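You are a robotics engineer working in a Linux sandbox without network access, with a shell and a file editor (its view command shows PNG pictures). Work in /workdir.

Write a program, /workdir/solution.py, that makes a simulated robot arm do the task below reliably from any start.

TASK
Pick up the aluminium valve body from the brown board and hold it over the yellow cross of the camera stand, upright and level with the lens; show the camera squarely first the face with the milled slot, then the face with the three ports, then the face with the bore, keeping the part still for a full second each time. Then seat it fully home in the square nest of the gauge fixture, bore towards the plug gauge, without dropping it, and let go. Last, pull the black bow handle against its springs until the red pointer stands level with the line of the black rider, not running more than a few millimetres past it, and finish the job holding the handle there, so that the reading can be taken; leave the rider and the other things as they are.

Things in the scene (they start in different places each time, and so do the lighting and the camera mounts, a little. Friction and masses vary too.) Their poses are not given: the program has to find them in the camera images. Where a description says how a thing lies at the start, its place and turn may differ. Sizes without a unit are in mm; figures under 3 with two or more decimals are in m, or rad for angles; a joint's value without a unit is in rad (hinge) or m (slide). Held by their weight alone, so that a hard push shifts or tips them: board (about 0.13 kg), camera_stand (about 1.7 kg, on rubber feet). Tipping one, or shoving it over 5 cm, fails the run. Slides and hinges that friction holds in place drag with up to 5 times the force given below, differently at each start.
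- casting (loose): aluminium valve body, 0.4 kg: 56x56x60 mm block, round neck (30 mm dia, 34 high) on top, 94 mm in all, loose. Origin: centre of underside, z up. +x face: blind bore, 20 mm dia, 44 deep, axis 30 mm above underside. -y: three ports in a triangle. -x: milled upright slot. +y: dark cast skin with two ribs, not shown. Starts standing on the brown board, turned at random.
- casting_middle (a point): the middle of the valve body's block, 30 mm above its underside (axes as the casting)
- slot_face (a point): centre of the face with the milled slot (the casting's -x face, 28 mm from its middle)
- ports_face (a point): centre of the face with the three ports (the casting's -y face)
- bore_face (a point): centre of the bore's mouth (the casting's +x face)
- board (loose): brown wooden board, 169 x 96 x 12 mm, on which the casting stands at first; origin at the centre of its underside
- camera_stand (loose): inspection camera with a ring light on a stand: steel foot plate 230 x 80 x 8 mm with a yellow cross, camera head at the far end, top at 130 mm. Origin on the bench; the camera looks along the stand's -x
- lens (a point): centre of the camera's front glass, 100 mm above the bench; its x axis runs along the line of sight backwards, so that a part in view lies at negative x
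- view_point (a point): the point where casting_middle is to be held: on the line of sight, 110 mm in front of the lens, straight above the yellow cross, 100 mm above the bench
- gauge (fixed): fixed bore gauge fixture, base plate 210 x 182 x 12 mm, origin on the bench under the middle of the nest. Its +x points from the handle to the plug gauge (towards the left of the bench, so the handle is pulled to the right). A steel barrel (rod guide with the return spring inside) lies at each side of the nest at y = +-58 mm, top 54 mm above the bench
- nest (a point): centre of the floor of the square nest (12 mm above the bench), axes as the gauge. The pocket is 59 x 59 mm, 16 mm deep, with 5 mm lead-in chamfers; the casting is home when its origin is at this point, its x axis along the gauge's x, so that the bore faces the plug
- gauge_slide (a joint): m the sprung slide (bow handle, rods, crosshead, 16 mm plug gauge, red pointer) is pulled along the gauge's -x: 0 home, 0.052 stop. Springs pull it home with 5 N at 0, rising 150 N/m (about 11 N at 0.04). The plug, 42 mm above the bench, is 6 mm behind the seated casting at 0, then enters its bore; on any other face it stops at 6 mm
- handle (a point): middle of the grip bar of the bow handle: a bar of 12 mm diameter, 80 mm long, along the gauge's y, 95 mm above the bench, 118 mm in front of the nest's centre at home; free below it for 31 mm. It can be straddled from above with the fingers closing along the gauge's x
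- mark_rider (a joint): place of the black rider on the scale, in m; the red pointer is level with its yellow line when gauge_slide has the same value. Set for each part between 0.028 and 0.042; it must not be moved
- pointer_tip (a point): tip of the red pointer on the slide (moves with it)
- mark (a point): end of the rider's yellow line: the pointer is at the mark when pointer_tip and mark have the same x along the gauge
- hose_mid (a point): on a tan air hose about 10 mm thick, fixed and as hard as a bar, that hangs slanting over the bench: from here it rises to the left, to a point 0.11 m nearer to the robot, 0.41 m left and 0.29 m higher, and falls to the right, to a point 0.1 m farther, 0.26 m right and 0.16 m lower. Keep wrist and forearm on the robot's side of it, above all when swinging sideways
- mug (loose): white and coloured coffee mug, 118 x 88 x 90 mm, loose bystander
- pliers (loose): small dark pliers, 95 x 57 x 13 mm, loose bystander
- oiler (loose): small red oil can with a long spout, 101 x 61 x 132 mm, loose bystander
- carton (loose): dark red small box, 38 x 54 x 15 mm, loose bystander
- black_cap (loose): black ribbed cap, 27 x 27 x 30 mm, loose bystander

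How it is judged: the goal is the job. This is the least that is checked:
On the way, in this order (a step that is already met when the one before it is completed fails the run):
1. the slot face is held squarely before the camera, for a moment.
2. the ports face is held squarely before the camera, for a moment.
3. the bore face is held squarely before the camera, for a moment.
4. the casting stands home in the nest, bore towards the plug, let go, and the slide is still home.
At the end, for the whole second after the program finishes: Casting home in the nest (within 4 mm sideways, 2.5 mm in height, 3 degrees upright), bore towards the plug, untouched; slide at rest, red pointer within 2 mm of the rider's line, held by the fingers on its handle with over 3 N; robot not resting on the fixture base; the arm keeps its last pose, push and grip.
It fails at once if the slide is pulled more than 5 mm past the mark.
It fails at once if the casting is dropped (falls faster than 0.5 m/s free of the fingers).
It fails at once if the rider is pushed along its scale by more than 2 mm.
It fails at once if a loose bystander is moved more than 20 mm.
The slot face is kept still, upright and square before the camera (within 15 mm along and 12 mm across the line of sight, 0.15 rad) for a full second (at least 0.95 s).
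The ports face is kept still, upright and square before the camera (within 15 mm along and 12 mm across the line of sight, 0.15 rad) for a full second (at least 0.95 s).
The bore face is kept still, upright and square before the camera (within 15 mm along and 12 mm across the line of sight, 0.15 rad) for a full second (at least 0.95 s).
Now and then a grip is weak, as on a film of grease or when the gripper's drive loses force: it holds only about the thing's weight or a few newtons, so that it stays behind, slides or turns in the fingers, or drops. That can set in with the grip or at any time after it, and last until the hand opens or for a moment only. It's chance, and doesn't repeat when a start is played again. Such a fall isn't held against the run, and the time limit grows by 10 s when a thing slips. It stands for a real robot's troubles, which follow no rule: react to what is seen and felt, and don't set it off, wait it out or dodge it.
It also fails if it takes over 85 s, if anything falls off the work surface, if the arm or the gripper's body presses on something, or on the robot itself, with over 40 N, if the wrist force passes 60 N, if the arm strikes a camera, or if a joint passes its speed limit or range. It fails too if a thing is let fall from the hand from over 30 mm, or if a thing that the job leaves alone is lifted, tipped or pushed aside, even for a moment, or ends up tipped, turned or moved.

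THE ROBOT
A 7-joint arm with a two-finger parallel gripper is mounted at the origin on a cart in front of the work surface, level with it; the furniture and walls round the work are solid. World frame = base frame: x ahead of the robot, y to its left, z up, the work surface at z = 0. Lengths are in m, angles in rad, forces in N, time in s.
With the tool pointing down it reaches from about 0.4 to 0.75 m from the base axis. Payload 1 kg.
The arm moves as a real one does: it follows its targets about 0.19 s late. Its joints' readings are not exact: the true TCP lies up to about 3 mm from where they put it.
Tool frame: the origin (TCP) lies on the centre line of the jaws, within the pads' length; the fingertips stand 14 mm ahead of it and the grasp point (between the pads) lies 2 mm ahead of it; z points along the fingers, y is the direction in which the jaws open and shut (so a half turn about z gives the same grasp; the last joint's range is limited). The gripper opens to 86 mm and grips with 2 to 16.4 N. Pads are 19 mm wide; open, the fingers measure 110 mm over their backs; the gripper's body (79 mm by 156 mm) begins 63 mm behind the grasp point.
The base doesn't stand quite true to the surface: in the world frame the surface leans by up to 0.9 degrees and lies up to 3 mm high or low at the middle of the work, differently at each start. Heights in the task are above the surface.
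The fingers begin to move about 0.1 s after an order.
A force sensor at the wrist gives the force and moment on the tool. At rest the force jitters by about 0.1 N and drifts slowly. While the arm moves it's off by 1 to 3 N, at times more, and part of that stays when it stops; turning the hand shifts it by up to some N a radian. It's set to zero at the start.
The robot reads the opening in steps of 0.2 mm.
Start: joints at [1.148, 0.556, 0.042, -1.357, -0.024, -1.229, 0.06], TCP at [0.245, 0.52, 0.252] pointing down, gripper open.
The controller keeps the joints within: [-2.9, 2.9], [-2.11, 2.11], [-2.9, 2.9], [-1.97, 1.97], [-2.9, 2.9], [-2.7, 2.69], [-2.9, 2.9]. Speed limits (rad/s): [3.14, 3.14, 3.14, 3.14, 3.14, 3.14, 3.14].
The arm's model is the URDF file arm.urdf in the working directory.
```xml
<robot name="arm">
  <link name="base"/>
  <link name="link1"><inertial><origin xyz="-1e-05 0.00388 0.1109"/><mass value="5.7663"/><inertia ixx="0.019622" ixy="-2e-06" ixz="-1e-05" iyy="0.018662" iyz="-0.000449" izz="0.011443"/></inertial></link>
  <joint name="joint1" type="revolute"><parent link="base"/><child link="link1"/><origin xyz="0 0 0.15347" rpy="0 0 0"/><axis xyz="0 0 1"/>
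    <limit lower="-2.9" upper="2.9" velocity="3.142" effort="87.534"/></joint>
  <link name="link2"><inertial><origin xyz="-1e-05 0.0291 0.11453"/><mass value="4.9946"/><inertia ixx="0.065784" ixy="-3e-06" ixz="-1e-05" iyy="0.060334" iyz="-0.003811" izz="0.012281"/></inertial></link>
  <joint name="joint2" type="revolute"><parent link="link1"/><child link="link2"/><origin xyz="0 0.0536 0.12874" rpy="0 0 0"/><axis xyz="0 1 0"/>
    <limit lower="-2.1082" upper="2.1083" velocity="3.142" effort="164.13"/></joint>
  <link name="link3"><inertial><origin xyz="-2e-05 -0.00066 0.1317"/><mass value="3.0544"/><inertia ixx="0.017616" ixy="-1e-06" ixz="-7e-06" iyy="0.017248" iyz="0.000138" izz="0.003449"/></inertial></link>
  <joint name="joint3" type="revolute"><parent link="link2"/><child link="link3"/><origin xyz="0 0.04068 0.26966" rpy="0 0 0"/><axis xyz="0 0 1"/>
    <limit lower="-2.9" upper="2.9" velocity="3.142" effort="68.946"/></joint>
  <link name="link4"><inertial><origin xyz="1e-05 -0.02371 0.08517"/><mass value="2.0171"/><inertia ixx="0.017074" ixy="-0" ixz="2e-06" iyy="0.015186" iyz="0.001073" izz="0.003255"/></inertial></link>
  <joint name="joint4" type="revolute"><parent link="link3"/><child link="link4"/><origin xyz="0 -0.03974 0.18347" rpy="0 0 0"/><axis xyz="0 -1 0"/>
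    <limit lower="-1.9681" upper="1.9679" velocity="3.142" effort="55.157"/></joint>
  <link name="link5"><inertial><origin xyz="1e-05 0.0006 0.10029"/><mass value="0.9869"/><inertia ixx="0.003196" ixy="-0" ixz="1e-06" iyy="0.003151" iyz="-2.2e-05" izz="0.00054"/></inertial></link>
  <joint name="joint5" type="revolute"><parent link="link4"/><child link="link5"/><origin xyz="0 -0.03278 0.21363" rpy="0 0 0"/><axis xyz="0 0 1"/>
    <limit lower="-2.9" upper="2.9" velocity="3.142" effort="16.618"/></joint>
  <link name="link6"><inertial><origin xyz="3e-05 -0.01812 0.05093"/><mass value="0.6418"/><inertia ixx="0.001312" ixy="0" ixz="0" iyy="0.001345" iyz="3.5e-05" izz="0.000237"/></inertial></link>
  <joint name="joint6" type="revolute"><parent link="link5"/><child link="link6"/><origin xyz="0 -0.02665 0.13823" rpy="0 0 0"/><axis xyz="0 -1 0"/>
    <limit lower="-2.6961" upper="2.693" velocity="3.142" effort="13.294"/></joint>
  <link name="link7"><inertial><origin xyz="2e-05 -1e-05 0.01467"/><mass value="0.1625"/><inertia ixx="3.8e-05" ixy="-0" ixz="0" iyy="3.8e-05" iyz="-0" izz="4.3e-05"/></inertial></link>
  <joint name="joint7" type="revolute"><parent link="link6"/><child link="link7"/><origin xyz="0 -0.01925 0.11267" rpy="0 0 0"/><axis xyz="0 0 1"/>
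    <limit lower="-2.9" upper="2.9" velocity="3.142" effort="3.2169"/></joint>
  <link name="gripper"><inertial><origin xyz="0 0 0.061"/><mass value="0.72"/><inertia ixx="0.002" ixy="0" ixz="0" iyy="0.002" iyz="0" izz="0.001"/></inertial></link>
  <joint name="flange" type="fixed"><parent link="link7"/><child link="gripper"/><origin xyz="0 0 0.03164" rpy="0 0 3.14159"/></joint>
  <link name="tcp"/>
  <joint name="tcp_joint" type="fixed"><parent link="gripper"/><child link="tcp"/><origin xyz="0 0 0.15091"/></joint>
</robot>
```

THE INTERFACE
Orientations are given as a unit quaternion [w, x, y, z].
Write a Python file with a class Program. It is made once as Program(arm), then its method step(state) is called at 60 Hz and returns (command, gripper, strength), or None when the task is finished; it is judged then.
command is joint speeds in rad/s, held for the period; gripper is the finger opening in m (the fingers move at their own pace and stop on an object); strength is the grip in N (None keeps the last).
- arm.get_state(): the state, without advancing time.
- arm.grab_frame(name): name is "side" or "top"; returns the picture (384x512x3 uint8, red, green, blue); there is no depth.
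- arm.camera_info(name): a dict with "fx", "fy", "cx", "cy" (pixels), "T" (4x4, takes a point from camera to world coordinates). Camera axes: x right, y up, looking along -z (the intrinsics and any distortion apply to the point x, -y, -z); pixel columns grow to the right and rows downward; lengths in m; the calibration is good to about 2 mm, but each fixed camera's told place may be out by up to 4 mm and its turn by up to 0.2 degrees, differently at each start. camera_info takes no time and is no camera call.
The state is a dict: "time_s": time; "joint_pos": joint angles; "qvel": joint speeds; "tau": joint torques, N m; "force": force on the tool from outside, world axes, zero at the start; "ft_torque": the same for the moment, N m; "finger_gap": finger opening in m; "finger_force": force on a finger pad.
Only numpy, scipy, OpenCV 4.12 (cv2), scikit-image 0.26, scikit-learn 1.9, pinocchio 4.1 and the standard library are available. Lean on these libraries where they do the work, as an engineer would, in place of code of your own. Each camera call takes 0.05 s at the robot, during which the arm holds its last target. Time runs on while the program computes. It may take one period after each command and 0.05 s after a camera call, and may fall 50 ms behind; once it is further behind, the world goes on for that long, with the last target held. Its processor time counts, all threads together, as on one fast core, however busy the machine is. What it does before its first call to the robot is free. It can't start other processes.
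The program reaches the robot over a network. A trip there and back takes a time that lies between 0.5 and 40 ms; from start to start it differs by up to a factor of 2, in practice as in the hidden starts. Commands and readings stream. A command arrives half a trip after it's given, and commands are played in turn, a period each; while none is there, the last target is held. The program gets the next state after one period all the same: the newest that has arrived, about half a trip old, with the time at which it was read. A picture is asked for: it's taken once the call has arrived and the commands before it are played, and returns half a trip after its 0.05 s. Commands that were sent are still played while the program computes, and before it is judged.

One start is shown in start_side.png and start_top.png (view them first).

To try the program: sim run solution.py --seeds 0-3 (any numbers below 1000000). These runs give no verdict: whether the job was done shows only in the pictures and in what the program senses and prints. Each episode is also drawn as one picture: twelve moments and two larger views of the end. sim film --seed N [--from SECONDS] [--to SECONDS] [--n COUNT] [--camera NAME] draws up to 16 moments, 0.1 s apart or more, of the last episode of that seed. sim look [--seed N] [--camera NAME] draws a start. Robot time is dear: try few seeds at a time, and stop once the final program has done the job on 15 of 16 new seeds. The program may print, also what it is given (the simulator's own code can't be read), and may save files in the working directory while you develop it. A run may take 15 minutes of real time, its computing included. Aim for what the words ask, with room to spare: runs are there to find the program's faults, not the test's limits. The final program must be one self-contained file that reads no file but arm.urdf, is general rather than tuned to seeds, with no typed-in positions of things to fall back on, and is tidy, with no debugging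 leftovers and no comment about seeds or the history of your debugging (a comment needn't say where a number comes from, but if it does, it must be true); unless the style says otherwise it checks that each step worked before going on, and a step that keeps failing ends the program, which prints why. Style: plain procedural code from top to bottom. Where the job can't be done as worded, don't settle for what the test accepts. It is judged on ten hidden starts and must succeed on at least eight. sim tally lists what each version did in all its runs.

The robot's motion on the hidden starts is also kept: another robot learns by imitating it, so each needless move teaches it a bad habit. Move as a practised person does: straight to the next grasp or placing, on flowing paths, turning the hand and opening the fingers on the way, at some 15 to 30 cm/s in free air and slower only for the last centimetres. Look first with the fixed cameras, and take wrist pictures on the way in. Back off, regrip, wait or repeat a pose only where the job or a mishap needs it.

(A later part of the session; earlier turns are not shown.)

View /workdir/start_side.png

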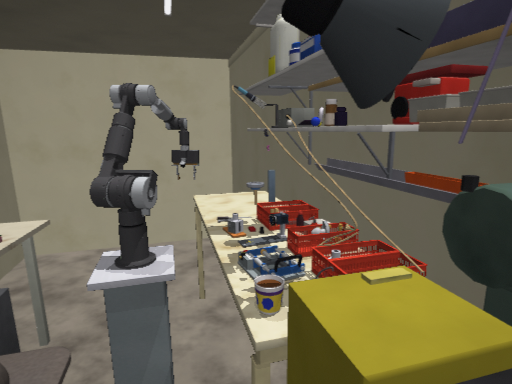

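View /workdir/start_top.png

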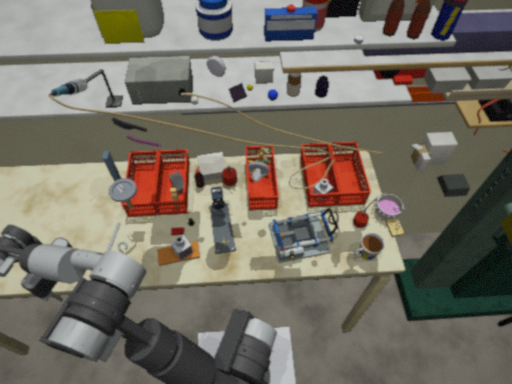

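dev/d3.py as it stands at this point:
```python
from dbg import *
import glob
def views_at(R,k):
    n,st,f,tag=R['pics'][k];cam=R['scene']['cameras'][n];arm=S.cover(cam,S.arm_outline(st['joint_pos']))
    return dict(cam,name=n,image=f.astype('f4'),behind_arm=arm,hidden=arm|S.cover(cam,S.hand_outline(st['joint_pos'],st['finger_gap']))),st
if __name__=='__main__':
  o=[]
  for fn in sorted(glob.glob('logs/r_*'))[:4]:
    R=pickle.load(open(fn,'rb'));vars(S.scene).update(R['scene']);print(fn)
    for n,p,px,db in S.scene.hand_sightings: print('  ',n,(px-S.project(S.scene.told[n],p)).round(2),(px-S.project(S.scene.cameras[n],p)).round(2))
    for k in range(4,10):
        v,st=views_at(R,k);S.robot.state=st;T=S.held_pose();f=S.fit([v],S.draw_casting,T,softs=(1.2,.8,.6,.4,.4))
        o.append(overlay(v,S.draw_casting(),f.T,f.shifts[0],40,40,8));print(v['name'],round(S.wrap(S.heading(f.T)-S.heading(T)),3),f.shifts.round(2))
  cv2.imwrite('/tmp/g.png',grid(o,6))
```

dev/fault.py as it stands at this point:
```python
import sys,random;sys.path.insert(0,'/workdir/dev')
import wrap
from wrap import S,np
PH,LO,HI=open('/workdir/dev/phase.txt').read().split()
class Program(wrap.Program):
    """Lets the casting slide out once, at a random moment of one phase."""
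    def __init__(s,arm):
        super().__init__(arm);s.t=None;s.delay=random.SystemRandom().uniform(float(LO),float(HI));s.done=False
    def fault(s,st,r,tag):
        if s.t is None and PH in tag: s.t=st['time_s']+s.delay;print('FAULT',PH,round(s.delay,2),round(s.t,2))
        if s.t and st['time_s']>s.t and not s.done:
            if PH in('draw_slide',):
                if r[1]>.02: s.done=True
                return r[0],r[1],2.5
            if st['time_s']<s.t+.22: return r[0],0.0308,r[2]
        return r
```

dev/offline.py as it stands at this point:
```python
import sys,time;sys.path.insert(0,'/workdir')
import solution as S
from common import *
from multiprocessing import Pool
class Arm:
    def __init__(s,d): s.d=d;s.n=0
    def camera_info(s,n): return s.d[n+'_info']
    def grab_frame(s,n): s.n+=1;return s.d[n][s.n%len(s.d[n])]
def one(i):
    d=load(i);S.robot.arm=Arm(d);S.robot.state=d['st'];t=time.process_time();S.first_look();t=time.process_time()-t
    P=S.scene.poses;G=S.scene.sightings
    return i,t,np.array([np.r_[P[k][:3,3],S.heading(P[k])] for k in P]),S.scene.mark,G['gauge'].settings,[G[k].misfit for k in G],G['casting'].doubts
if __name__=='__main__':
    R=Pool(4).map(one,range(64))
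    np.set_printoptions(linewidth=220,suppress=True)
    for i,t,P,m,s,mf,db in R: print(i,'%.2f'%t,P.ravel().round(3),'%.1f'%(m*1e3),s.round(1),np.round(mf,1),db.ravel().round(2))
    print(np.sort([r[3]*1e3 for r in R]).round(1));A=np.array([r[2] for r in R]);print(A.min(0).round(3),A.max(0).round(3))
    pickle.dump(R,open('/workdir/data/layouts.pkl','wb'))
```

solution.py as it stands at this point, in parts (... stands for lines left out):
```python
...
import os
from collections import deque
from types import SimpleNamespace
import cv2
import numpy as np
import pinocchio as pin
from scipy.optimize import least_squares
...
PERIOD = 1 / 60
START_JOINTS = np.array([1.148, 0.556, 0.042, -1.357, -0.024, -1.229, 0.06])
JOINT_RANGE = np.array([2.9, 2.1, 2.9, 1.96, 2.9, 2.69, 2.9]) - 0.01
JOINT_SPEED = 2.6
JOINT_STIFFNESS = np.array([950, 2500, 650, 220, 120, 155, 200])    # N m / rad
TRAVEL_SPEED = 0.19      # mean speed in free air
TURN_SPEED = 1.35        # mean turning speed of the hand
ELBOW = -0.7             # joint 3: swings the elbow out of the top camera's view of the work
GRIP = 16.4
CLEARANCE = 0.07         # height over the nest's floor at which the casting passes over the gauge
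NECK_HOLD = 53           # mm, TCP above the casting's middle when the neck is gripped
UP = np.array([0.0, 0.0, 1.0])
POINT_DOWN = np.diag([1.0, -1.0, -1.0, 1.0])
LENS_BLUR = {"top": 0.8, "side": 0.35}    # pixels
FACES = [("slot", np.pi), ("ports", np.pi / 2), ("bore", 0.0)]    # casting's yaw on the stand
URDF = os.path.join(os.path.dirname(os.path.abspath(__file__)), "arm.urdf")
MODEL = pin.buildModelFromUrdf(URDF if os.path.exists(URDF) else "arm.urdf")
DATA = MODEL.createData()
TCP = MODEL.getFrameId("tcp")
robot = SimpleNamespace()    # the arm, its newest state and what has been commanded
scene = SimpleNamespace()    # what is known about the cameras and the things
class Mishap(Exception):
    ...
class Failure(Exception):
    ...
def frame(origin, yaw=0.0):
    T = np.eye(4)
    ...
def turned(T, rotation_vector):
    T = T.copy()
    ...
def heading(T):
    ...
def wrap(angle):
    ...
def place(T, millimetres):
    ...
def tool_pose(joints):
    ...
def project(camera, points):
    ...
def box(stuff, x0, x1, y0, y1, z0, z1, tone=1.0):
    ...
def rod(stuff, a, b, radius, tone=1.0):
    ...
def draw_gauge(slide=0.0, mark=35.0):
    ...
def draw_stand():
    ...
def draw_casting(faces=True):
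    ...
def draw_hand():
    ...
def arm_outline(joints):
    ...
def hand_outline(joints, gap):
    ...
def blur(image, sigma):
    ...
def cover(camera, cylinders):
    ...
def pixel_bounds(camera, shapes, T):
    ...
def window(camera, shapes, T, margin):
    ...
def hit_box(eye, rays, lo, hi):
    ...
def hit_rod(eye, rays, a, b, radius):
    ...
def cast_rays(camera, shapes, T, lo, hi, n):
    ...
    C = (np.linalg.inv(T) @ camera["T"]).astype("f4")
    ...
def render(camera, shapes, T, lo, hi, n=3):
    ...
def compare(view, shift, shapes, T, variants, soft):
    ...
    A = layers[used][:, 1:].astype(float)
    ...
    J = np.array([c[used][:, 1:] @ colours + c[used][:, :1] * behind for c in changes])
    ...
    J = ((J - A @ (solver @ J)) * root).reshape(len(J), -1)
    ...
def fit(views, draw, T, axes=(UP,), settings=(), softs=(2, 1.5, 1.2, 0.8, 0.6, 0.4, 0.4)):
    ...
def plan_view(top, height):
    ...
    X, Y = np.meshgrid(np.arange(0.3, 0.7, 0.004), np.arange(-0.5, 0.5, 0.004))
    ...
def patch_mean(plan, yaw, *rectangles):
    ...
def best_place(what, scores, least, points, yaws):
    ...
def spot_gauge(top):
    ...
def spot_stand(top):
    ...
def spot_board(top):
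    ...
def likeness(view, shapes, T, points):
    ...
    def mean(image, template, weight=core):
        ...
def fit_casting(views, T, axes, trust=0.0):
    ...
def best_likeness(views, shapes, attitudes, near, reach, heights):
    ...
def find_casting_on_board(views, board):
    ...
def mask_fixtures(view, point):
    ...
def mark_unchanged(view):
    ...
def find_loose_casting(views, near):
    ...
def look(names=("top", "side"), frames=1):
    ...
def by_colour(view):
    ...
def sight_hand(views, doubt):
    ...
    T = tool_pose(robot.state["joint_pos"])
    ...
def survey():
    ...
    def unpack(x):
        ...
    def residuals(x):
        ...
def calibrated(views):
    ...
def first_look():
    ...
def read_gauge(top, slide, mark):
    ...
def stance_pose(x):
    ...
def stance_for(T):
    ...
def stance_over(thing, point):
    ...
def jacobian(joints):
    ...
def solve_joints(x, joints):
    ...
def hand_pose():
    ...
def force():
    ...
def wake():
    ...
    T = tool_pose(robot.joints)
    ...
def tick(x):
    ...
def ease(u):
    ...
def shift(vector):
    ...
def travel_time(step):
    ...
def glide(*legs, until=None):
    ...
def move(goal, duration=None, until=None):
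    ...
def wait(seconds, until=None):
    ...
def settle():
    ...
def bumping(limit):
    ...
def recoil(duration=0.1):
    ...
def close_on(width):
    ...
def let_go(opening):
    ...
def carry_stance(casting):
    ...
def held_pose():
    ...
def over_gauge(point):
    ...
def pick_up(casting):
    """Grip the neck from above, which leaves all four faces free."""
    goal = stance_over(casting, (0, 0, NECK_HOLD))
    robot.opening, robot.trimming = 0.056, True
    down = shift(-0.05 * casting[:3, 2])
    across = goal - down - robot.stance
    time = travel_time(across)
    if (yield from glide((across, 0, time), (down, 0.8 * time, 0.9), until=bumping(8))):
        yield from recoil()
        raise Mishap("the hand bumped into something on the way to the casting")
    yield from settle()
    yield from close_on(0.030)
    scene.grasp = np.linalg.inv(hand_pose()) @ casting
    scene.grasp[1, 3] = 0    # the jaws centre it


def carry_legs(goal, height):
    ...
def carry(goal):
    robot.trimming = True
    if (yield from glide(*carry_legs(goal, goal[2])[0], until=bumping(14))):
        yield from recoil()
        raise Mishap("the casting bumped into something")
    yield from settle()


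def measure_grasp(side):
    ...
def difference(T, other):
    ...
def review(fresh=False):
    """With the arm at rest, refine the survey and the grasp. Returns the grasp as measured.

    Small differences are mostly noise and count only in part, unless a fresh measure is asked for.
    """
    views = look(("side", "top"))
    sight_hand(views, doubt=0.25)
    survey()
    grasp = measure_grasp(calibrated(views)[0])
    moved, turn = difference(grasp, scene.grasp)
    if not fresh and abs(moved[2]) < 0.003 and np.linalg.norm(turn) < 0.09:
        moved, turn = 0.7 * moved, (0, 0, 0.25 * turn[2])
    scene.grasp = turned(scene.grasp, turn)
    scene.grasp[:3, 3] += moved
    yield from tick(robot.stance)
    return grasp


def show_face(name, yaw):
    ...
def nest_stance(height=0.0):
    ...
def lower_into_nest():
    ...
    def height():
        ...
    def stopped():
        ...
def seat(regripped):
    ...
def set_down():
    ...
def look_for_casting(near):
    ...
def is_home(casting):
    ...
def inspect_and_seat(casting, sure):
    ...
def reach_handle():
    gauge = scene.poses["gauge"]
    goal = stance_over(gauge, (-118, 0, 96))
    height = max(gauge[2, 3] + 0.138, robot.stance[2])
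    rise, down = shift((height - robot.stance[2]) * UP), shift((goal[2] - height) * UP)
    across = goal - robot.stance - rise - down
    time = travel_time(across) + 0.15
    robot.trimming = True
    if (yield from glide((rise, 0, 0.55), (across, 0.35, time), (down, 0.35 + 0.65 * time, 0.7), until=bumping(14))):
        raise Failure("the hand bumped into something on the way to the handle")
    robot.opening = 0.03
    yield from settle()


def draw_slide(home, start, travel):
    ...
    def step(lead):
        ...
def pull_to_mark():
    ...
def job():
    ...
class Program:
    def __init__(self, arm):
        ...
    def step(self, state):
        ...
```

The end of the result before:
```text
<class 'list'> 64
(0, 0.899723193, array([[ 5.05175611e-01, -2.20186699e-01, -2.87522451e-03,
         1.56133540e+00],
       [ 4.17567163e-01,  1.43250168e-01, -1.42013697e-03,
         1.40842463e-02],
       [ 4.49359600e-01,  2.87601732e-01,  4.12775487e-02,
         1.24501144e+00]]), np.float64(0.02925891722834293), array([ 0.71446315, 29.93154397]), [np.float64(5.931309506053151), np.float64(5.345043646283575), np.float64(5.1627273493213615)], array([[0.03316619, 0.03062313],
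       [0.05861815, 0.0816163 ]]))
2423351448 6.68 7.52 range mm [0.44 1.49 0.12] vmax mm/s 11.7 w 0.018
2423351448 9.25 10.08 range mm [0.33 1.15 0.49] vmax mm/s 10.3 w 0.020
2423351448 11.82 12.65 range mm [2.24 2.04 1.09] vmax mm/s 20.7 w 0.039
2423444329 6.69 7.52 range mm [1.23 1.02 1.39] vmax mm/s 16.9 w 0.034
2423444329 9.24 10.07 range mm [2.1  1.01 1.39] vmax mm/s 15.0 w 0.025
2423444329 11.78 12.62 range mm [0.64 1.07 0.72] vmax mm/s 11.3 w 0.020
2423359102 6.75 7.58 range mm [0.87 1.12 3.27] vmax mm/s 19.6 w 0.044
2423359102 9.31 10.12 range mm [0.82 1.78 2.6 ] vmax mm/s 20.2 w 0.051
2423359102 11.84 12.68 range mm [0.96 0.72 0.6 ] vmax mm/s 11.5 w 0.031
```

```bash
cd /workdir && export OMP_NUM_THREADS=1 OPENBLAS_NUM_THREADS=1 && python - <<'E'
s=open('solution.py').read()
s=s.replace("""        raise Mishap("the casting bumped into something")
    yield from settle()
""","""        raise Mishap("the casting bumped into something")
    yield from settle()
    robot.trimming = False
""")
s=s.replace("abs(moved[2]) < 0.003 and np.linalg.norm(turn) < 0.09:","abs(moved[2]) < 0.004 and np.linalg.norm(turn) < 0.12:")
open('solution.py','w').write(s)
E
cat > dev/clear.py <<'E'
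import sys,pickle;sys.path[:0]=['/workdir','/workdir/dev']
import numpy as np, solution as S, kin
np.set_printoptions(precision=3,suppress=True,linewidth=200)
HOSE=np.array([(0.514,0.372,0.713),(0.561,0.202,0.611),(0.633,-0.053,0.43),(0.70,-0.152,0.338),(0.738,-0.315,0.257)])
def boxpts(lo,hi,n=7):
    g=np.stack(np.meshgrid(*[np.linspace(a,b,n) for a,b in zip(lo,hi)]),-1).reshape(-1,3);return g
HAND=np.r_[boxpts((-22,-78,-148),(22,78,-79),9),boxpts((-55,-11,-97),(-20,11,-65),3)]
CAST=boxpts((-28,-28,-30),(28,28,30),9)
def sdf(shapes,T,P):
    p=1e3*(P-T[:3,3])@T[:3,:3];best=1e9
    for _,_,a,b,r in shapes:
        if r:
            L=np.linalg.norm(b-a);u=(b-a)/L;t=(p-a)@u;rad=np.linalg.norm(p-a-t[:,None]*u,axis=1)-r;ax=np.maximum(-t,t-L)
            d=np.hypot(np.maximum(rad,0),np.maximum(ax,0))+np.minimum(np.maximum(rad,ax),0)
        else:
            q=np.maximum(a-p,p-b);d=np.linalg.norm(np.maximum(q,0),axis=1)+np.minimum(q.max(1),0)
        best=min(best,d.min())
    return best
def where(g):
    o=[]
    while g is not None and hasattr(g,'gi_code'): o.append(g.gi_code.co_name);g=g.gi_yieldfrom
    return '/'.join(o)
def plan(cast):
    sc=S.scene
    goal=S.stance_over(cast,(0,0,S.NECK_HOLD))
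    def close(w):
        S.robot.opening=w;yield from S.tick(S.robot.stance)
    S.close_on=close
    yield from S.pick_up(cast)
    for n,y in S.FACES: yield from S.carry(S.carry_stance(sc.poses['stand']@S.frame(.1*S.UP,y)))
    home=S.nest_stance();legs,arr=S.carry_legs(home,home[2]+S.CLEARANCE)
    def seat(): yield from S.glide(*legs,(S.shift((0.023-S.CLEARANCE)*S.UP),arr-.15,.75))
    yield from seat()
    def low(): yield from S.move(home)
    yield from low()
    S.robot.opening=.056;sc.seated=S.held_pose()
    yield from S.reach_handle()
    def pull(): yield from S.move(S.robot.stance-S.shift(.042*sc.poses['gauge'][:3,0]))
    yield from pull()
rows=[]
for rec in pickle.load(open('/workdir/data/layouts.pkl','rb')):
    G,St,C=[S.frame(p[:3],p[3]) for p in rec[2]];S.scene.poses=dict(gauge=G,stand=St,casting=C);S.scene.seated=None
    S.robot.state=dict(joint_pos=S.START_JOINTS.copy(),force=np.zeros(3),time_s=0,finger_gap=.086,finger_force=0);S.wake();g=plan(C);o={};k=0;vm=0;lim=9
    def note(n,v): o[n]=min(o.get(n,1e9),v)
    for sp,op,_ in g:
        q=S.robot.expected.copy();S.robot.state=dict(S.robot.state,joint_pos=q,time_s=S.robot.state['time_s']+1/60);k+=1;vm=max(vm,abs(sp).max());lim=min(lim,(S.JOINT_RANGE-abs(q)).min())
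        if k%3: continue
        w=where(g);T=S.tool_pose(q);H=S.place(T,HAND);h=500*op
        F=S.place(T,np.r_[boxpts((-9.5,h,-65),(9.5,h+12,14),5),boxpts((-9.5,-h-12,-65),(9.5,-h,14),5)])
        note('hose',1e3*min(kin.clear(q,a,b) for a,b in zip(HOSE,HOSE[1:]))-5)
        note('hosehand',1e3*min(kin.segd(p,p,a,b) for p in H[::37] for a,b in zip(HOSE,HOSE[1:]))-5)
        note('dish',sdf([S.rod('',(0,0,-10),(0,0,10),50)],S.frame((.62,.416,.22)),H))
        note('hand-stand',sdf(S.draw_stand(),St,np.r_[H,F]))
        if 'pick_up' in w:
            if 'close' not in w: note('fing-cast',sdf(S.draw_casting(False),C,F))
        elif S.scene.seated is None:
            P=S.place(S.held_pose(),CAST);note('cast-stand',sdf(S.draw_stand(),St,P))
            if 'low' not in w: note('cast-gauge',sdf([s for s in S.draw_gauge(0,35) if s[0]!='nest'],G,P))
            note('hand-gauge',sdf(S.draw_gauge(0,35),G,np.r_[H,F]))
        elif 'pull' not in w:
            note('fing-seated',sdf(S.draw_casting(False),S.scene.seated,F))
            if S.robot.opening>.04: note('fing-handle',sdf(S.draw_gauge(0,35),G,np.r_[H,F]))
    o['-vmax']=-vm;o['lim']=lim;rows.append(o)
for n in rows[0]:
    v=np.array([r[n] for r in rows]);print(n,np.sort(v)[:5].round(2),np.argsort(v)[:3],'median %.1f'%np.median(v))
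E
python dev/clear.py
```

```text
hose [10.9  11.67 15.34 17.52 21.46] [39  8 33] median 49.8
hosehand [129.22 132.84 136.82 141.25 141.33] [13 38 44] median 154.6
dish [-9.68 16.7  24.94 29.47 31.82] [58 21 18] median 106.9
hand-stand [64.31 73.76 74.63 80.29 80.3 ] [26 54  2] median 81.6
fing-cast [9.46 9.51 9.54 9.59 9.62] [24 43 13] median 9.9
cast-stand [49.43 49.53 51.32 55.7  60.  ] [29 26  2] median 60.0
cast-gauge [5.65 5.69 5.71 5.71 5.71] [36 42  3] median 5.8
hand-gauge [39.55 39.58 39.59 39.61 39.62] [61 36 32] median 40.6
fing-seated [4.21 4.23 4.25 4.26 4.28] [ 5 43 46] median 4.4
fing-handle [21.75 21.76 21.76 21.76 21.76] [31 45 18] median 21.9
-vmax [-2.6 -2.6 -2.6 -2.6 -2.6] [ 3  9 10] median -2.5
lim [0.15 0.15 0.15 0.15 0.17] [40 62 52] median 0.3
```

```bash
cd /workdir && export OMP_NUM_THREADS=1 OPENBLAS_NUM_THREADS=1 && python - <<'E'
s=open('dev/clear.py').read()
s=s.replace("def note(n,v): o[n]=min(o.get(n,1e9),v)","""def note(n,v):
        if v<o.get(n,1e9): o[n]=v;at[n]=(w.split('/')[1],S.robot.stance[:4].copy(),q.copy())""").replace("o={};k=0","o={};at={};k=0")
s=s.replace("o['-vmax']","""for n,th in (('hose',28),('dish',40)):
        if o[n]<th: print(rec[0],n,round(o[n]),at[n],'cast',rec[2][2],[round(1e3*(min(kin.segd(a,b,c,d) for c,d in zip(HOSE,HOSE[1:]))-r)) for a,b,r in kin.caps(at[n][2])])
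    o['-vmax']""")
open('dev/clear.py','w').write(s)
E
python dev/clear.py; cat dev/common.py; ls dev
```

```text
3 hose 24 ('seat', array([ 0.508, -0.11 ,  0.165,  0.032]), array([ 0.277,  0.794, -0.7  , -1.493,  0.555, -1.059, -0.382])) cast [0.411 0.309 0.043 0.863] [246, 207, 86, 29, 100]
7 hose 24 ('seat', array([ 0.511, -0.122,  0.126,  0.121]), array([ 0.193,  0.851, -0.7  , -1.473,  0.597, -1.038, -0.76 ])) cast [0.377 0.335 0.041 2.47 ] [224, 183, 85, 29, 110]
8 hose 12 ('seat', array([ 0.525, -0.121,  0.123,  0.024]), array([ 0.188,  0.877, -0.7  , -1.432,  0.606, -1.054, -0.655])) cast [0.482 0.227 0.044 1.718] [218, 179, 73, 17, 98]
10 hose 26 ('seat', array([ 0.51 , -0.135,  0.165,  0.023]), array([ 0.259,  0.796, -0.7  , -1.493,  0.556, -1.058, -0.29 ])) cast [0.416 0.266 0.044 2.077] [244, 203, 89, 31, 104]
14 hose 21 ('seat', array([ 0.526, -0.158,  0.118,  0.012]), array([ 0.113,  0.91 , -0.7  , -1.405,  0.625, -1.054, -0.714])) cast [0.556 0.275 0.041 2.1  ] [204, 163, 79, 26, 118]
18 dish 25 ('carry', array([ 0.548,  0.277,  0.135, -0.073]), array([ 0.81 ,  1.038, -0.7  , -1.173,  0.655, -1.147,  0.186])) cast [0.548 0.279 0.043 1.485] [339, 256, 177, 154, 192]
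21 dish 17 ('carry', array([ 0.507,  0.321,  0.136, -0.739]), array([ 0.92 ,  1.015, -0.7  , -1.224,  0.652, -1.124,  0.942])) cast [0.508 0.323 0.04  0.812] [372, 284, 207, 184, 222]
22 hose 25 ('seat', array([ 0.517, -0.15 ,  0.12 ,  0.122]), array([ 0.133,  0.884, -0.7  , -1.436,  0.614, -1.046, -0.815])) cast [0.462 0.264 0.041 2.309] [211, 169, 85, 30, 120]
29 hose 28 ('seat', array([ 0.52 , -0.162,  0.12 , -0.118]), array([ 0.106,  0.906, -0.7  , -1.417,  0.626, -1.047, -0.599])) cast [0.462 0.234 0.042 0.944] [204, 162, 84, 33, 124]
30 dish 32 ('pick_up', array([ 0.481,  0.332,  0.1  , -1.196]), array([ 0.975,  0.993, -0.7  , -1.289,  0.655, -1.089,  1.399])) cast [0.481 0.332 0.044 0.375] [388, 300, 223, 199, 235]
31 hose 18 ('seat', array([ 0.518, -0.125,  0.164, -0.214]), array([ 0.265,  0.81 , -0.7  , -1.469,  0.561, -1.069, -0.108])) cast [0.477 0.262 0.041 1.311] [241, 202, 80, 23, 94]
33 hose 15 ('seat', array([ 0.52 , -0.118,  0.126,  0.114]), array([ 0.198,  0.862, -0.7  , -1.447,  0.599, -1.052, -0.736])) cast [0.425 0.311 0.041 1.373] [222, 183, 77, 20, 100]
34 hose 23 ('seat', array([ 0.515, -0.139,  0.119,  0.207]), array([ 0.155,  0.882, -0.7  , -1.453,  0.617, -1.034, -0.888])) cast [0.386 0.33  0.042 2.282] [213, 173, 83, 28, 116]
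38 hose 23 ('seat', array([ 0.515, -0.139,  0.167, -0.309]), array([ 0.268,  0.796, -0.7  , -1.485,  0.554, -1.065,  0.103])) cast [0.516 0.325 0.04  1.933] [245, 205, 86, 28, 100]
39 hose 11 ('seat', array([ 0.523, -0.1  ,  0.134,  0.022]), array([ 0.233,  0.849, -0.7  , -1.445,  0.587, -1.063, -0.6  ])) cast [0.407 0.316 0.043 0.921] [228, 191, 72, 16, 90]
41 dish 29 ('pick_up', array([ 0.513,  0.341,  0.097, -0.072]), array([ 0.926,  1.046, -0.7  , -1.173,  0.66 , -1.142,  0.286])) cast [0.513 0.341 0.041 1.499] [375, 282, 216, 197, 234]
44 hose 24 ('seat', array([ 0.516, -0.146,  0.167, -0.231]), array([ 0.244,  0.801, -0.7  , -1.477,  0.556, -1.069, -0.093])) cast [0.482 0.258 0.043 0.408] [241, 200, 87, 29, 103]
52 dish 37 ('pick_up', array([ 0.482,  0.326,  0.1  , -1.   ]), array([ 0.967,  0.986, -0.7  , -1.298,  0.653, -1.087,  1.191])) cast [0.482 0.326 0.043 0.571] [385, 299, 218, 194, 231]
56 hose 23 ('seat', array([ 0.524, -0.157,  0.119,  0.061]), array([ 0.116,  0.901, -0.7  , -1.409,  0.619, -1.057, -0.759])) cast [0.505 0.26  0.042 2.145] [206, 164, 81, 28, 119]
58 dish -10 ('pick_up', array([ 0.532,  0.338,  0.101, -0.485]), array([ 0.889,  1.06 , -0.7  , -1.113,  0.654, -1.178,  0.699])) cast [0.532 0.338 0.042 1.085] [364, 272, 204, 187, 224]
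hose [10.9  11.67 15.34 17.52 21.46] [39  8 33] median 49.8
hosehand [129.22 132.84 136.82 141.25 141.33] [13 38 44] median 154.6
dish [-9.68 16.7  24.94 29.47 31.82] [58 21 18] median 106.9
hand-stand [64.31 73.76 74.63 80.29 80.3 ] [26 54  2] median 81.6
fing-cast [9.46 9.51 9.54 9.59 9.62] [24 43 13] median 9.9
cast-stand [49.43 49.53 51.32 55.7  60.  ] [29 26  2] median 60.0
cast-gauge [5.65 5.69 5.71 5.71 5.71] [36 42  3] median 5.8
hand-gauge [39.55 39.58 39.59 39.61 39.62] [61 36 32] median 40.6
fing-seated [4.21 4.23 4.25 4.26 4.28] [ 5 43 46] median 4.4
fing-handle [21.75 21.76 21.76 21.76 21.76] [31 45 18] median 21.9
-vmax [-2.6 -2.6 -2.6 -2.6 -2.6] [ 3  9 10] median -2.5
lim [0.15 0.15 0.15 0.15 0.17] [40 62 52] median 0.3
import pickle,cv2,numpy as np
def load(i): return pickle.load(open(f'/workdir/data/s{i}.pkl','rb'))
def proj(info,P):
    T=info['T'];q=(np.asarray(P)-T[:3,3])@T[:3,:3]
    return np.stack([info['cx']+info['fx']*q[...,0]/-q[...,2],info['cy']+info['fy']*q[...,1]/q[...,2]],-1)
def back(info,uv,z):
    uv=np.asarray(uv,float);T=info['T']
    d=np.stack([(uv[...,0]-info['cx'])/info['fx'],-(uv[...,1]-info['cy'])/info['fy'],-np.ones(uv.shape[:-1])],-1)@T[:3,:3].T
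    return T[:3,3]+d*((z-T[2,3])/d[...,2])[...,None]
def crop(im,c,w,h,s,interp=cv2.INTER_CUBIC):
    x,y=int(c[0])-w//2,int(c[1])-h//2
    return cv2.resize(np.clip(im[y:y+h,x:x+w,::-1],0,255).astype(np.uint8),None,fx=s,fy=s,interpolation=interp)
def grid(ims,cols):
    ims=list(ims)
    while len(ims)%cols: ims.append(ims[0]*0)
    return np.vstack([np.hstack(ims[k:k+cols]) for k in range(0,len(ims),cols)])
an1.py
an2.py
clear.py
coarse.py
common.py
core.py
d1.py
d2.py
d3.py
d4.py
d5.py
d6.py
d7.py
dbg.py
dish.py
explore.py
fault.py
geo.py
geo2.py
geo3.py
geo4.py
geo5.py
grab.py
hose.py
hose2.py
kin.py
lag.py
m2.py
m3.py
m4.py
mask.py
mod2.py
models.py
mont.py
offline.py
ov.py
phase.txt
pl.py
plot.py
probe.py
sr.py
stiff.py
syst.py
vis.py
wrap.py
```

```bash
cd /workdir && export OMP_NUM_THREADS=1 OPENBLAS_NUM_THREADS=1 && cat > dev/c2.py <<'E'
import sys;sys.path[:0]=['/workdir','/workdir/dev']
import numpy as np, solution as S, kin
np.set_printoptions(precision=2,suppress=True,linewidth=200)
HOSE=np.array([(0.514,0.372,0.713),(0.561,0.202,0.611),(0.633,-0.053,0.43),(0.70,-0.152,0.338),(0.738,-0.315,0.257)])
HP=np.concatenate([np.linspace(a,b,60) for a,b in zip(HOSE,HOSE[1:])])
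def cyl(q):
    o=[]
    for a,b,r in S.arm_outline(q):
        L=np.linalg.norm(b-a);u=(b-a)/L;t=(HP-a)@u;rad=np.linalg.norm(HP-a-t[:,None]*u,axis=1)-r/1e3;ax=np.maximum(-t,t-L)
        o.append(1e3*np.hypot(np.maximum(rad,0),np.maximum(ax,0)).min()-5)
    return np.array(o)
if __name__=='__main__':
  for p in [(.53,-.09,.095),(.53,-.09,.165),(.53,-.12,.125),(.53,-.2,.1),(.55,-.21,.095),(.53,-.21,.14),(.5,.01,.153)]:
    print(p)
    for e in (-.9,-.7,-.5,-.3,0,.3):
        q=kin.ik(kin.down(p,0),kin.ik(kin.down(p,0),kin.q0,0),e);print('  ',e,q,cyl(q).round()[2:])
E
python dev/c2.py; cat dev/dish.py
```

```bash
cd /workdir && export OMP_NUM_THREADS=1 OPENBLAS_NUM_THREADS=1 && cat > dev/c3.py <<'E'
import sys;sys.path[:0]=['/workdir','/workdir/dev']
from d3 import *
R=pickle.load(open('logs/r_2423351448.pkl','rb'));vars(S.scene).update(R['scene'])
HOSE=np.array([(0.514,0.372,0.713),(0.561,0.202,0.611),(0.633,-0.053,0.43),(0.70,-0.152,0.338),(0.738,-0.315,0.257)])
o=[]
for k in (len(R['pics'])-3,len(R['pics'])-1):
    v,st=views_at(R,k);q=st['joint_pos'];S.tool_pose(q);T=S.DATA.oMi[6].homogeneous.copy()
    im=overlay(v,[S.rod('a',(0,78,0),(0,-40,0),42)],T,w=110,h=110,s=7);u=S.project(v,T[:3,3]).astype(int)-55
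    for p in S.project(v,HOSE): cv2.circle(im,tuple(((p-u+.5)*7).astype(int)),4,(0,0,255),-1)
    o.append(im)
cv2.imwrite('/tmp/g.png',grid(o,2))
E
python dev/c3.py
```

View /tmp/g.png

```text
(0.53, -0.09, 0.095)
   -0.9 [ 0.31  1.06 -0.9  -1.42  0.88 -1.09 -0.76] [187. 131.  52.  16.]
   -0.7 [ 0.25  0.95 -0.7  -1.46  0.68 -0.98 -0.63] [199. 141.  56.  23.]
   -0.5 [ 0.16  0.85 -0.5  -1.51  0.48 -0.9  -0.49] [220. 154.  61.  33.]
   -0.3 [ 0.06  0.77 -0.3  -1.57  0.28 -0.85 -0.35] [244. 169.  68.  43.]
   0 [-0.12  0.68  0.   -1.66 -0.   -0.8  -0.12] [280. 192.  78.  58.]
   0.3 [-0.33  0.63  0.3  -1.76 -0.25 -0.79  0.09] [312. 213.  89.  66.]
(0.53, -0.09, 0.165)
   -0.9 [ 0.31  0.95 -0.9  -1.37  0.76 -1.18 -0.67] [208. 144.  49.   3.]
   -0.7 [ 0.25  0.84 -0.7  -1.41  0.57 -1.1  -0.55] [231. 161.  56.   5.]
   -0.5 [ 0.16  0.74 -0.5  -1.46  0.39 -1.04 -0.42] [257. 179.  64.  10.]
   -0.3 [ 0.06  0.67 -0.3  -1.51  0.22 -1.   -0.3 ] [282. 196.  72.  16.]
   0 [-0.12  0.58  0.   -1.6   0.   -0.96 -0.12] [316. 219.  84.  29.]
   0.3 [-0.33  0.53  0.3  -1.69 -0.18 -0.96  0.04] [344. 239.  95.  43.]
(0.53, -0.12, 0.125)
   -0.9 [ 0.25  1.02 -0.9  -1.39  0.83 -1.13 -0.77] [186. 133.  50.  14.]
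   -0.7 [ 0.19  0.91 -0.7  -1.42  0.63 -1.04 -0.64] [207. 149.  56.  12.]
   -0.5 [ 0.1   0.81 -0.5  -1.47  0.44 -0.97 -0.51] [234. 166.  64.  15.]
   -0.3 [ 0.    0.73 -0.3  -1.53  0.25 -0.92 -0.38] [262. 184.  71.  22.]
   0 [-0.18  0.64  0.   -1.62 -0.   -0.88 -0.18] [299. 209.  83.  37.]
   0.3 [-0.38  0.59  0.3  -1.71 -0.22 -0.87  0.01] [332. 231.  95.  54.]
(0.53, -0.2, 0.1)
   -0.9 [ 0.08  1.09 -0.9  -1.32  0.87 -1.14 -0.91] [162. 128.  79.  64.]
   -0.7 [ 0.03  0.98 -0.7  -1.36  0.67 -1.04 -0.79] [188. 146.  83.  61.]
   -0.5 [-0.05  0.89 -0.5  -1.41  0.47 -0.97 -0.66] [220. 166.  87.  58.]
   -0.3 [-0.15  0.81 -0.3  -1.47  0.27 -0.91 -0.53] [253. 186.  93.  57.]
   0 [-0.32  0.72  0.   -1.56 -0.   -0.87 -0.32] [297. 216. 104.  60.]
   0.3 [-0.51  0.67  0.3  -1.65 -0.24 -0.86 -0.11] [337. 243. 116.  69.]
(0.55, -0.21, 0.095)
   -0.9 [ 0.05  1.13 -0.9  -1.25  0.88 -1.17 -0.89] [155. 116.  69.  53.]
   -0.7 [ 0.    1.02 -0.7  -1.28  0.68 -1.07 -0.78] [178. 134.  73.  50.]
   -0.5 [-0.07  0.93 -0.5  -1.33  0.48 -1.   -0.66] [208. 153.  77.  48.]
   -0.3 [-0.16  0.85 -0.3  -1.39  0.28 -0.94 -0.53] [240. 173.  83.  47.]
   0 [-0.32  0.76  0.   -1.48 -0.   -0.9  -0.32] [285. 202.  94.  49.]
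   0.3 [-0.51  0.71  0.3  -1.58 -0.25 -0.89 -0.12] [325. 230. 106.  57.]
(0.53, -0.21, 0.14)
   -0.9 [ 0.06  1.03 -0.9  -1.28  0.81 -1.2  -0.88] [175. 140.  91.  72.]
   -0.7 [ 0.01  0.93 -0.7  -1.32  0.61 -1.11 -0.76] [207. 162.  94.  71.]
   -0.5 [-0.07  0.84 -0.5  -1.37  0.42 -1.04 -0.64] [241. 183.  99.  70.]
   -0.3 [-0.16  0.76 -0.3  -1.42  0.24 -1.   -0.52] [273. 204. 104.  69.]
   0 [-0.33  0.67  0.   -1.51 -0.   -0.96 -0.33] [316. 232. 115.  70.]
   0.3 [-0.53  0.62  0.3  -1.6  -0.21 -0.95 -0.16] [353. 258. 126.  73.]
(0.5, 0.01, 0.153)
   -0.9 [ 0.54  0.91 -0.9  -1.51  0.76 -1.11 -0.53] [251. 174.  73.  41.]
   -0.7 [ 0.47  0.79 -0.7  -1.55  0.57 -1.02 -0.39] [264. 183.  77.  50.]
   -0.5 [ 0.38  0.7  -0.5  -1.59  0.39 -0.95 -0.25] [282. 194.  82.  59.]
   -0.3 [ 0.26  0.62 -0.3  -1.65  0.22 -0.91 -0.12] [299. 205.  88.  66.]
   0 [ 0.07  0.53  0.   -1.73  0.   -0.88  0.07] [322. 220.  96.  71.]
   0.3 [-0.15  0.48  0.3  -1.82 -0.18 -0.87  0.24] [341. 233. 103.  68.]
from mod2 import *
from common import back
o=[]
for i in (1,2,5,11):
    d=load(i);P=np.array([.623,.415,.225])
    ims=[]
    for c in('top','side'):
        u=project(d[c+'_info'],P);x,y=int(u[0])-25,int(u[1])-25
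        im=up(np.mean(d[c],0)[y:y+50,x:x+50],9)
        a=np.linspace(0,6.3,40);uv=(project(d[c+'_info'],P+.046*np.c_[np.cos(a),np.sin(a),0*a])-[x,y]+.5)*9
        cv2.polylines(im,[uv.astype('i4')],False,(0,255,0));ims.append(im)
    o.append(np.vstack(ims))
cv2.imwrite('/tmp/g.png',np.hstack(o))
```

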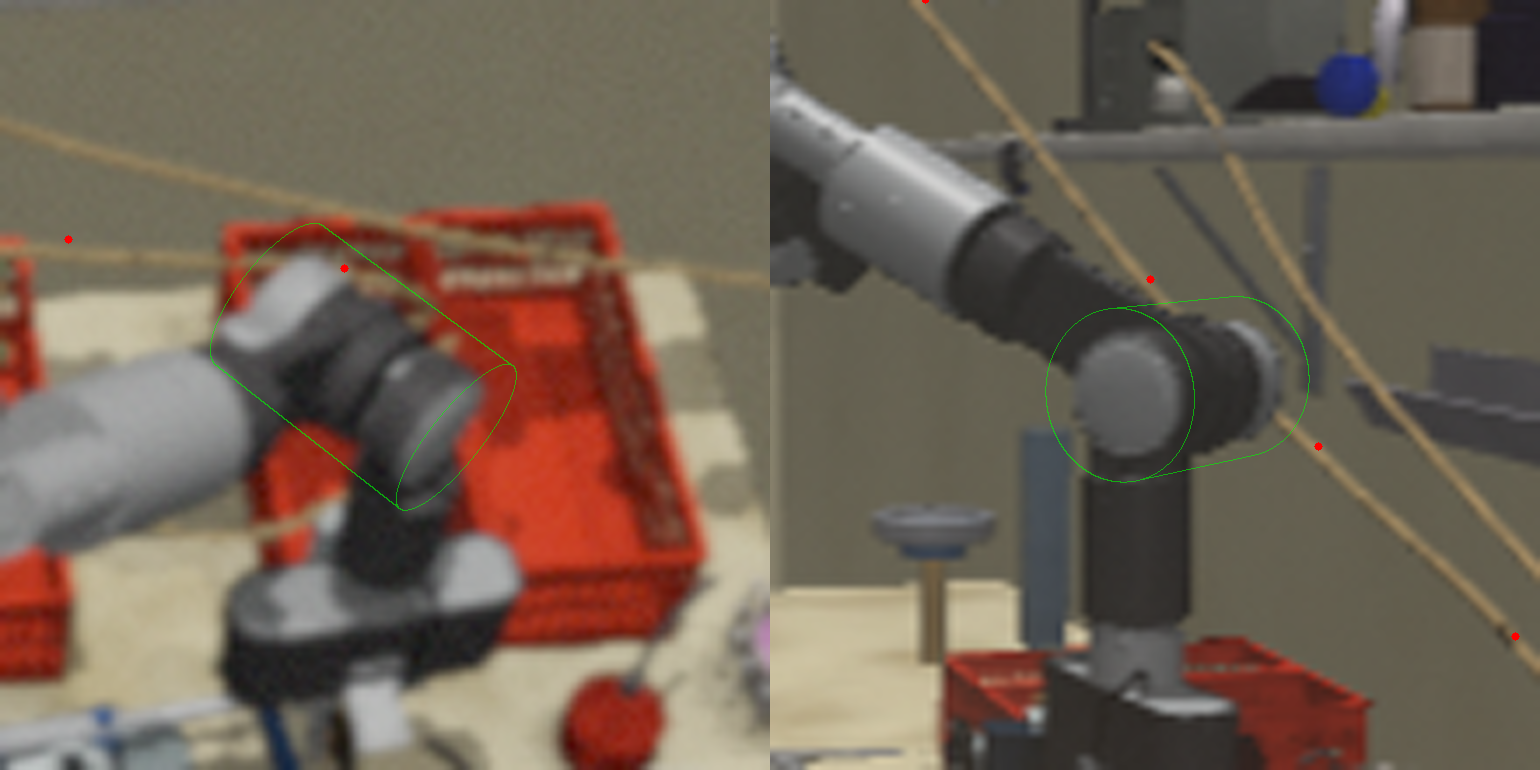

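```bash
cd /workdir && export OMP_NUM_THREADS=1 OPENBLAS_NUM_THREADS=1 && cat > dev/c4.py <<'E'
from c2 import *
import pickle
from common import load
top=load(0)['top_info']
LAY=pickle.load(open('/workdir/data/layouts.pkl','rb'))
for e in (-.9,-.7,-.5,-.3,0,.2,.4,.6):
    v=[];h=[];hn=[];vn=[];j7=[]
    for rec in LAY:
        G=S.frame(rec[2][0][:3],rec[2][0][3])
        x=S.stance_over(G,(-118-35,0,96));T=S.stance_pose(x);q=kin.ik(T,kin.ik(T,kin.q0,0),e)
        m=S.cover(top,S.arm_outline(q))
        P=S.place(G,[(a,b,58) for a in (52,65,78) for b in (60,80,100)]);u=S.project(top,P).round().astype(int);v.append(1-m[u[:,1],u[:,0]].mean());h.append(cyl(q).min())
        c=[]
        for z in (95,125,165):
            T=S.stance_pose(S.stance_over(G,(0,0,z)));q=kin.ik(T,kin.ik(T,kin.q0,0),e);c.append(cyl(q).min())
        m=S.cover(top,S.arm_outline(q));P=S.place(T,[(0,b,-130) for b in (-70,-35,0,35,70)]);u=S.project(top,P).round().astype(int);vn.append(1-m[u[:,1],u[:,0]].mean())
        hn.append(min(c))
    print(e,'rider visible: full %d, worst %.2f'%((np.array(v)==1).sum(),min(v)),'hose pull %.0f nest'%min(h),np.sort(hn)[:4].round(),'hand visible over nest %.2f'%np.mean(vn))
E
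cd dev && python c4.py
```

```text
-0.9 rider visible: full 64, worst 1.00 hose pull 91 nest [10. 20. 21. 29.] hand visible over nest 1.00
-0.7 rider visible: full 64, worst 1.00 hose pull 91 nest [14. 18. 20. 29.] hand visible over nest 1.00
-0.5 rider visible: full 64, worst 1.00 hose pull 92 nest [18. 20. 24. 30.] hand visible over nest 1.00
-0.3 rider visible: full 53, worst 0.33 hose pull 93 nest [24. 28. 31. 34.] hand visible over nest 0.97
0 rider visible: full 9, worst 0.00 hose pull 93 nest [36. 38. 41. 43.] hand visible over nest 0.66
0.2 rider visible: full 0, worst 0.00 hose pull 95 nest [45. 45. 49. 51.] hand visible over nest 0.38
0.4 rider visible: full 0, worst 0.00 hose pull 99 nest [54. 55. 58. 60.] hand visible over nest 0.22
0.6 rider visible: full 0, worst 0.00 hose pull 105 nest [63. 64. 67. 67.] hand visible over nest 0.13
```

```bash
cd /workdir && export OMP_NUM_THREADS=1 OPENBLAS_NUM_THREADS=1 && python - <<'E'
s=open('solution.py').read()
s=s.replace("""    goal = stance_over(casting, (0, 0, NECK_HOLD))
    robot.opening, robot.trimming = 0.056, True
""","""    x, y = casting[:2, 3]
    twist = 0.0
    if np.hypot(x, y) > 0.57:    # the hand's long body is turned aside from the clutter at the back
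        twist = np.clip(wrap(2 * (np.arctan2(y, x) - heading(casting)) + np.pi) / 2, -0.5, 0.5)
    goal = stance_over(casting @ frame(0, twist), (0, 0, NECK_HOLD))
    robot.opening, robot.trimming = 0.056, True
""")
s=s.replace("max(gauge[2, 3] + 0.138, robot.stance[2])","max(gauge[2, 3] + 0.142, robot.stance[2])")
s=s.replace("glide((rise, 0, 0.55), (across, 0.35, time), (down, 0.35 + 0.65 * time, 0.7), until","glide((rise, 0, 0.55), (across, 0.4, time), (down, 0.4 + 0.65 * time, 0.7), until")
open('solution.py','w').write(s)
s=open('dev/clear.py').read()
s=s.replace("(('hose',28),('dish',40))","(('dish',45),)")
open('dev/clear.py','w').write(s)
E
python dev/clear.py
```

```text
21 dish 24 ('pick_up', array([ 0.508,  0.323,  0.095, -0.259]), array([ 0.92 ,  1.027, -0.7  , -1.229,  0.663, -1.112,  0.435])) cast [0.508 0.323 0.04  0.812] [372, 283, 212, 191, 228]
30 dish 39 ('pick_up', array([ 0.48 ,  0.333,  0.133, -1.682]), array([ 0.989,  0.918, -0.666, -1.282,  0.574, -1.131,  1.84 ])) cast [0.481 0.332 0.044 0.375] [392, 312, 203, 175, 211]
52 dish 37 ('pick_up', array([ 0.482,  0.326,  0.122, -1.5  ]), array([ 0.972,  0.943, -0.689, -1.288,  0.608, -1.119,  1.685])) cast [0.482 0.326 0.043 0.571] [386, 306, 203, 177, 212]
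58 dish 17 ('pick_up', array([0.532, 0.338, 0.097, 0.015]), array([ 0.889,  1.07 , -0.7  , -1.118,  0.662, -1.167,  0.193])) cast [0.532 0.338 0.042 1.085] [365, 271, 210, 193, 231]
hose [10.9  11.67 15.34 17.52 21.45] [39  8 33] median 49.8
hosehand [129.22 131.55 135.78 136.82 138.83] [13 30 12] median 155.1
dish [17.01 24.49 37.37 38.91 49.98] [58 21 52] median 106.9
hand-stand [64.31 73.76 74.63 80.3  80.49] [26 54  2] median 81.6
fing-cast [9.46 9.51 9.54 9.59 9.62] [24 43 13] median 9.9
cast-stand [49.43 49.53 51.32 55.7  60.  ] [29 26  2] median 60.0
cast-gauge [5.65 5.69 5.71 5.71 5.71] [36 42  3] median 5.8
hand-gauge [39.55 39.57 39.58 39.59 39.61] [61 53 36] median 40.6
fing-seated [4.27 4.29 4.31 4.32 4.33] [ 5 43 46] median 4.5
fing-handle [21.8  21.8  21.8  21.8  21.81] [53 51  2] median 21.8
-vmax [-2.6 -2.6 -2.6 -2.6 -2.6] [ 3  9 10] median -2.5
lim [0.15 0.15 0.15 0.15 0.17] [40 62 52] median 0.3
```

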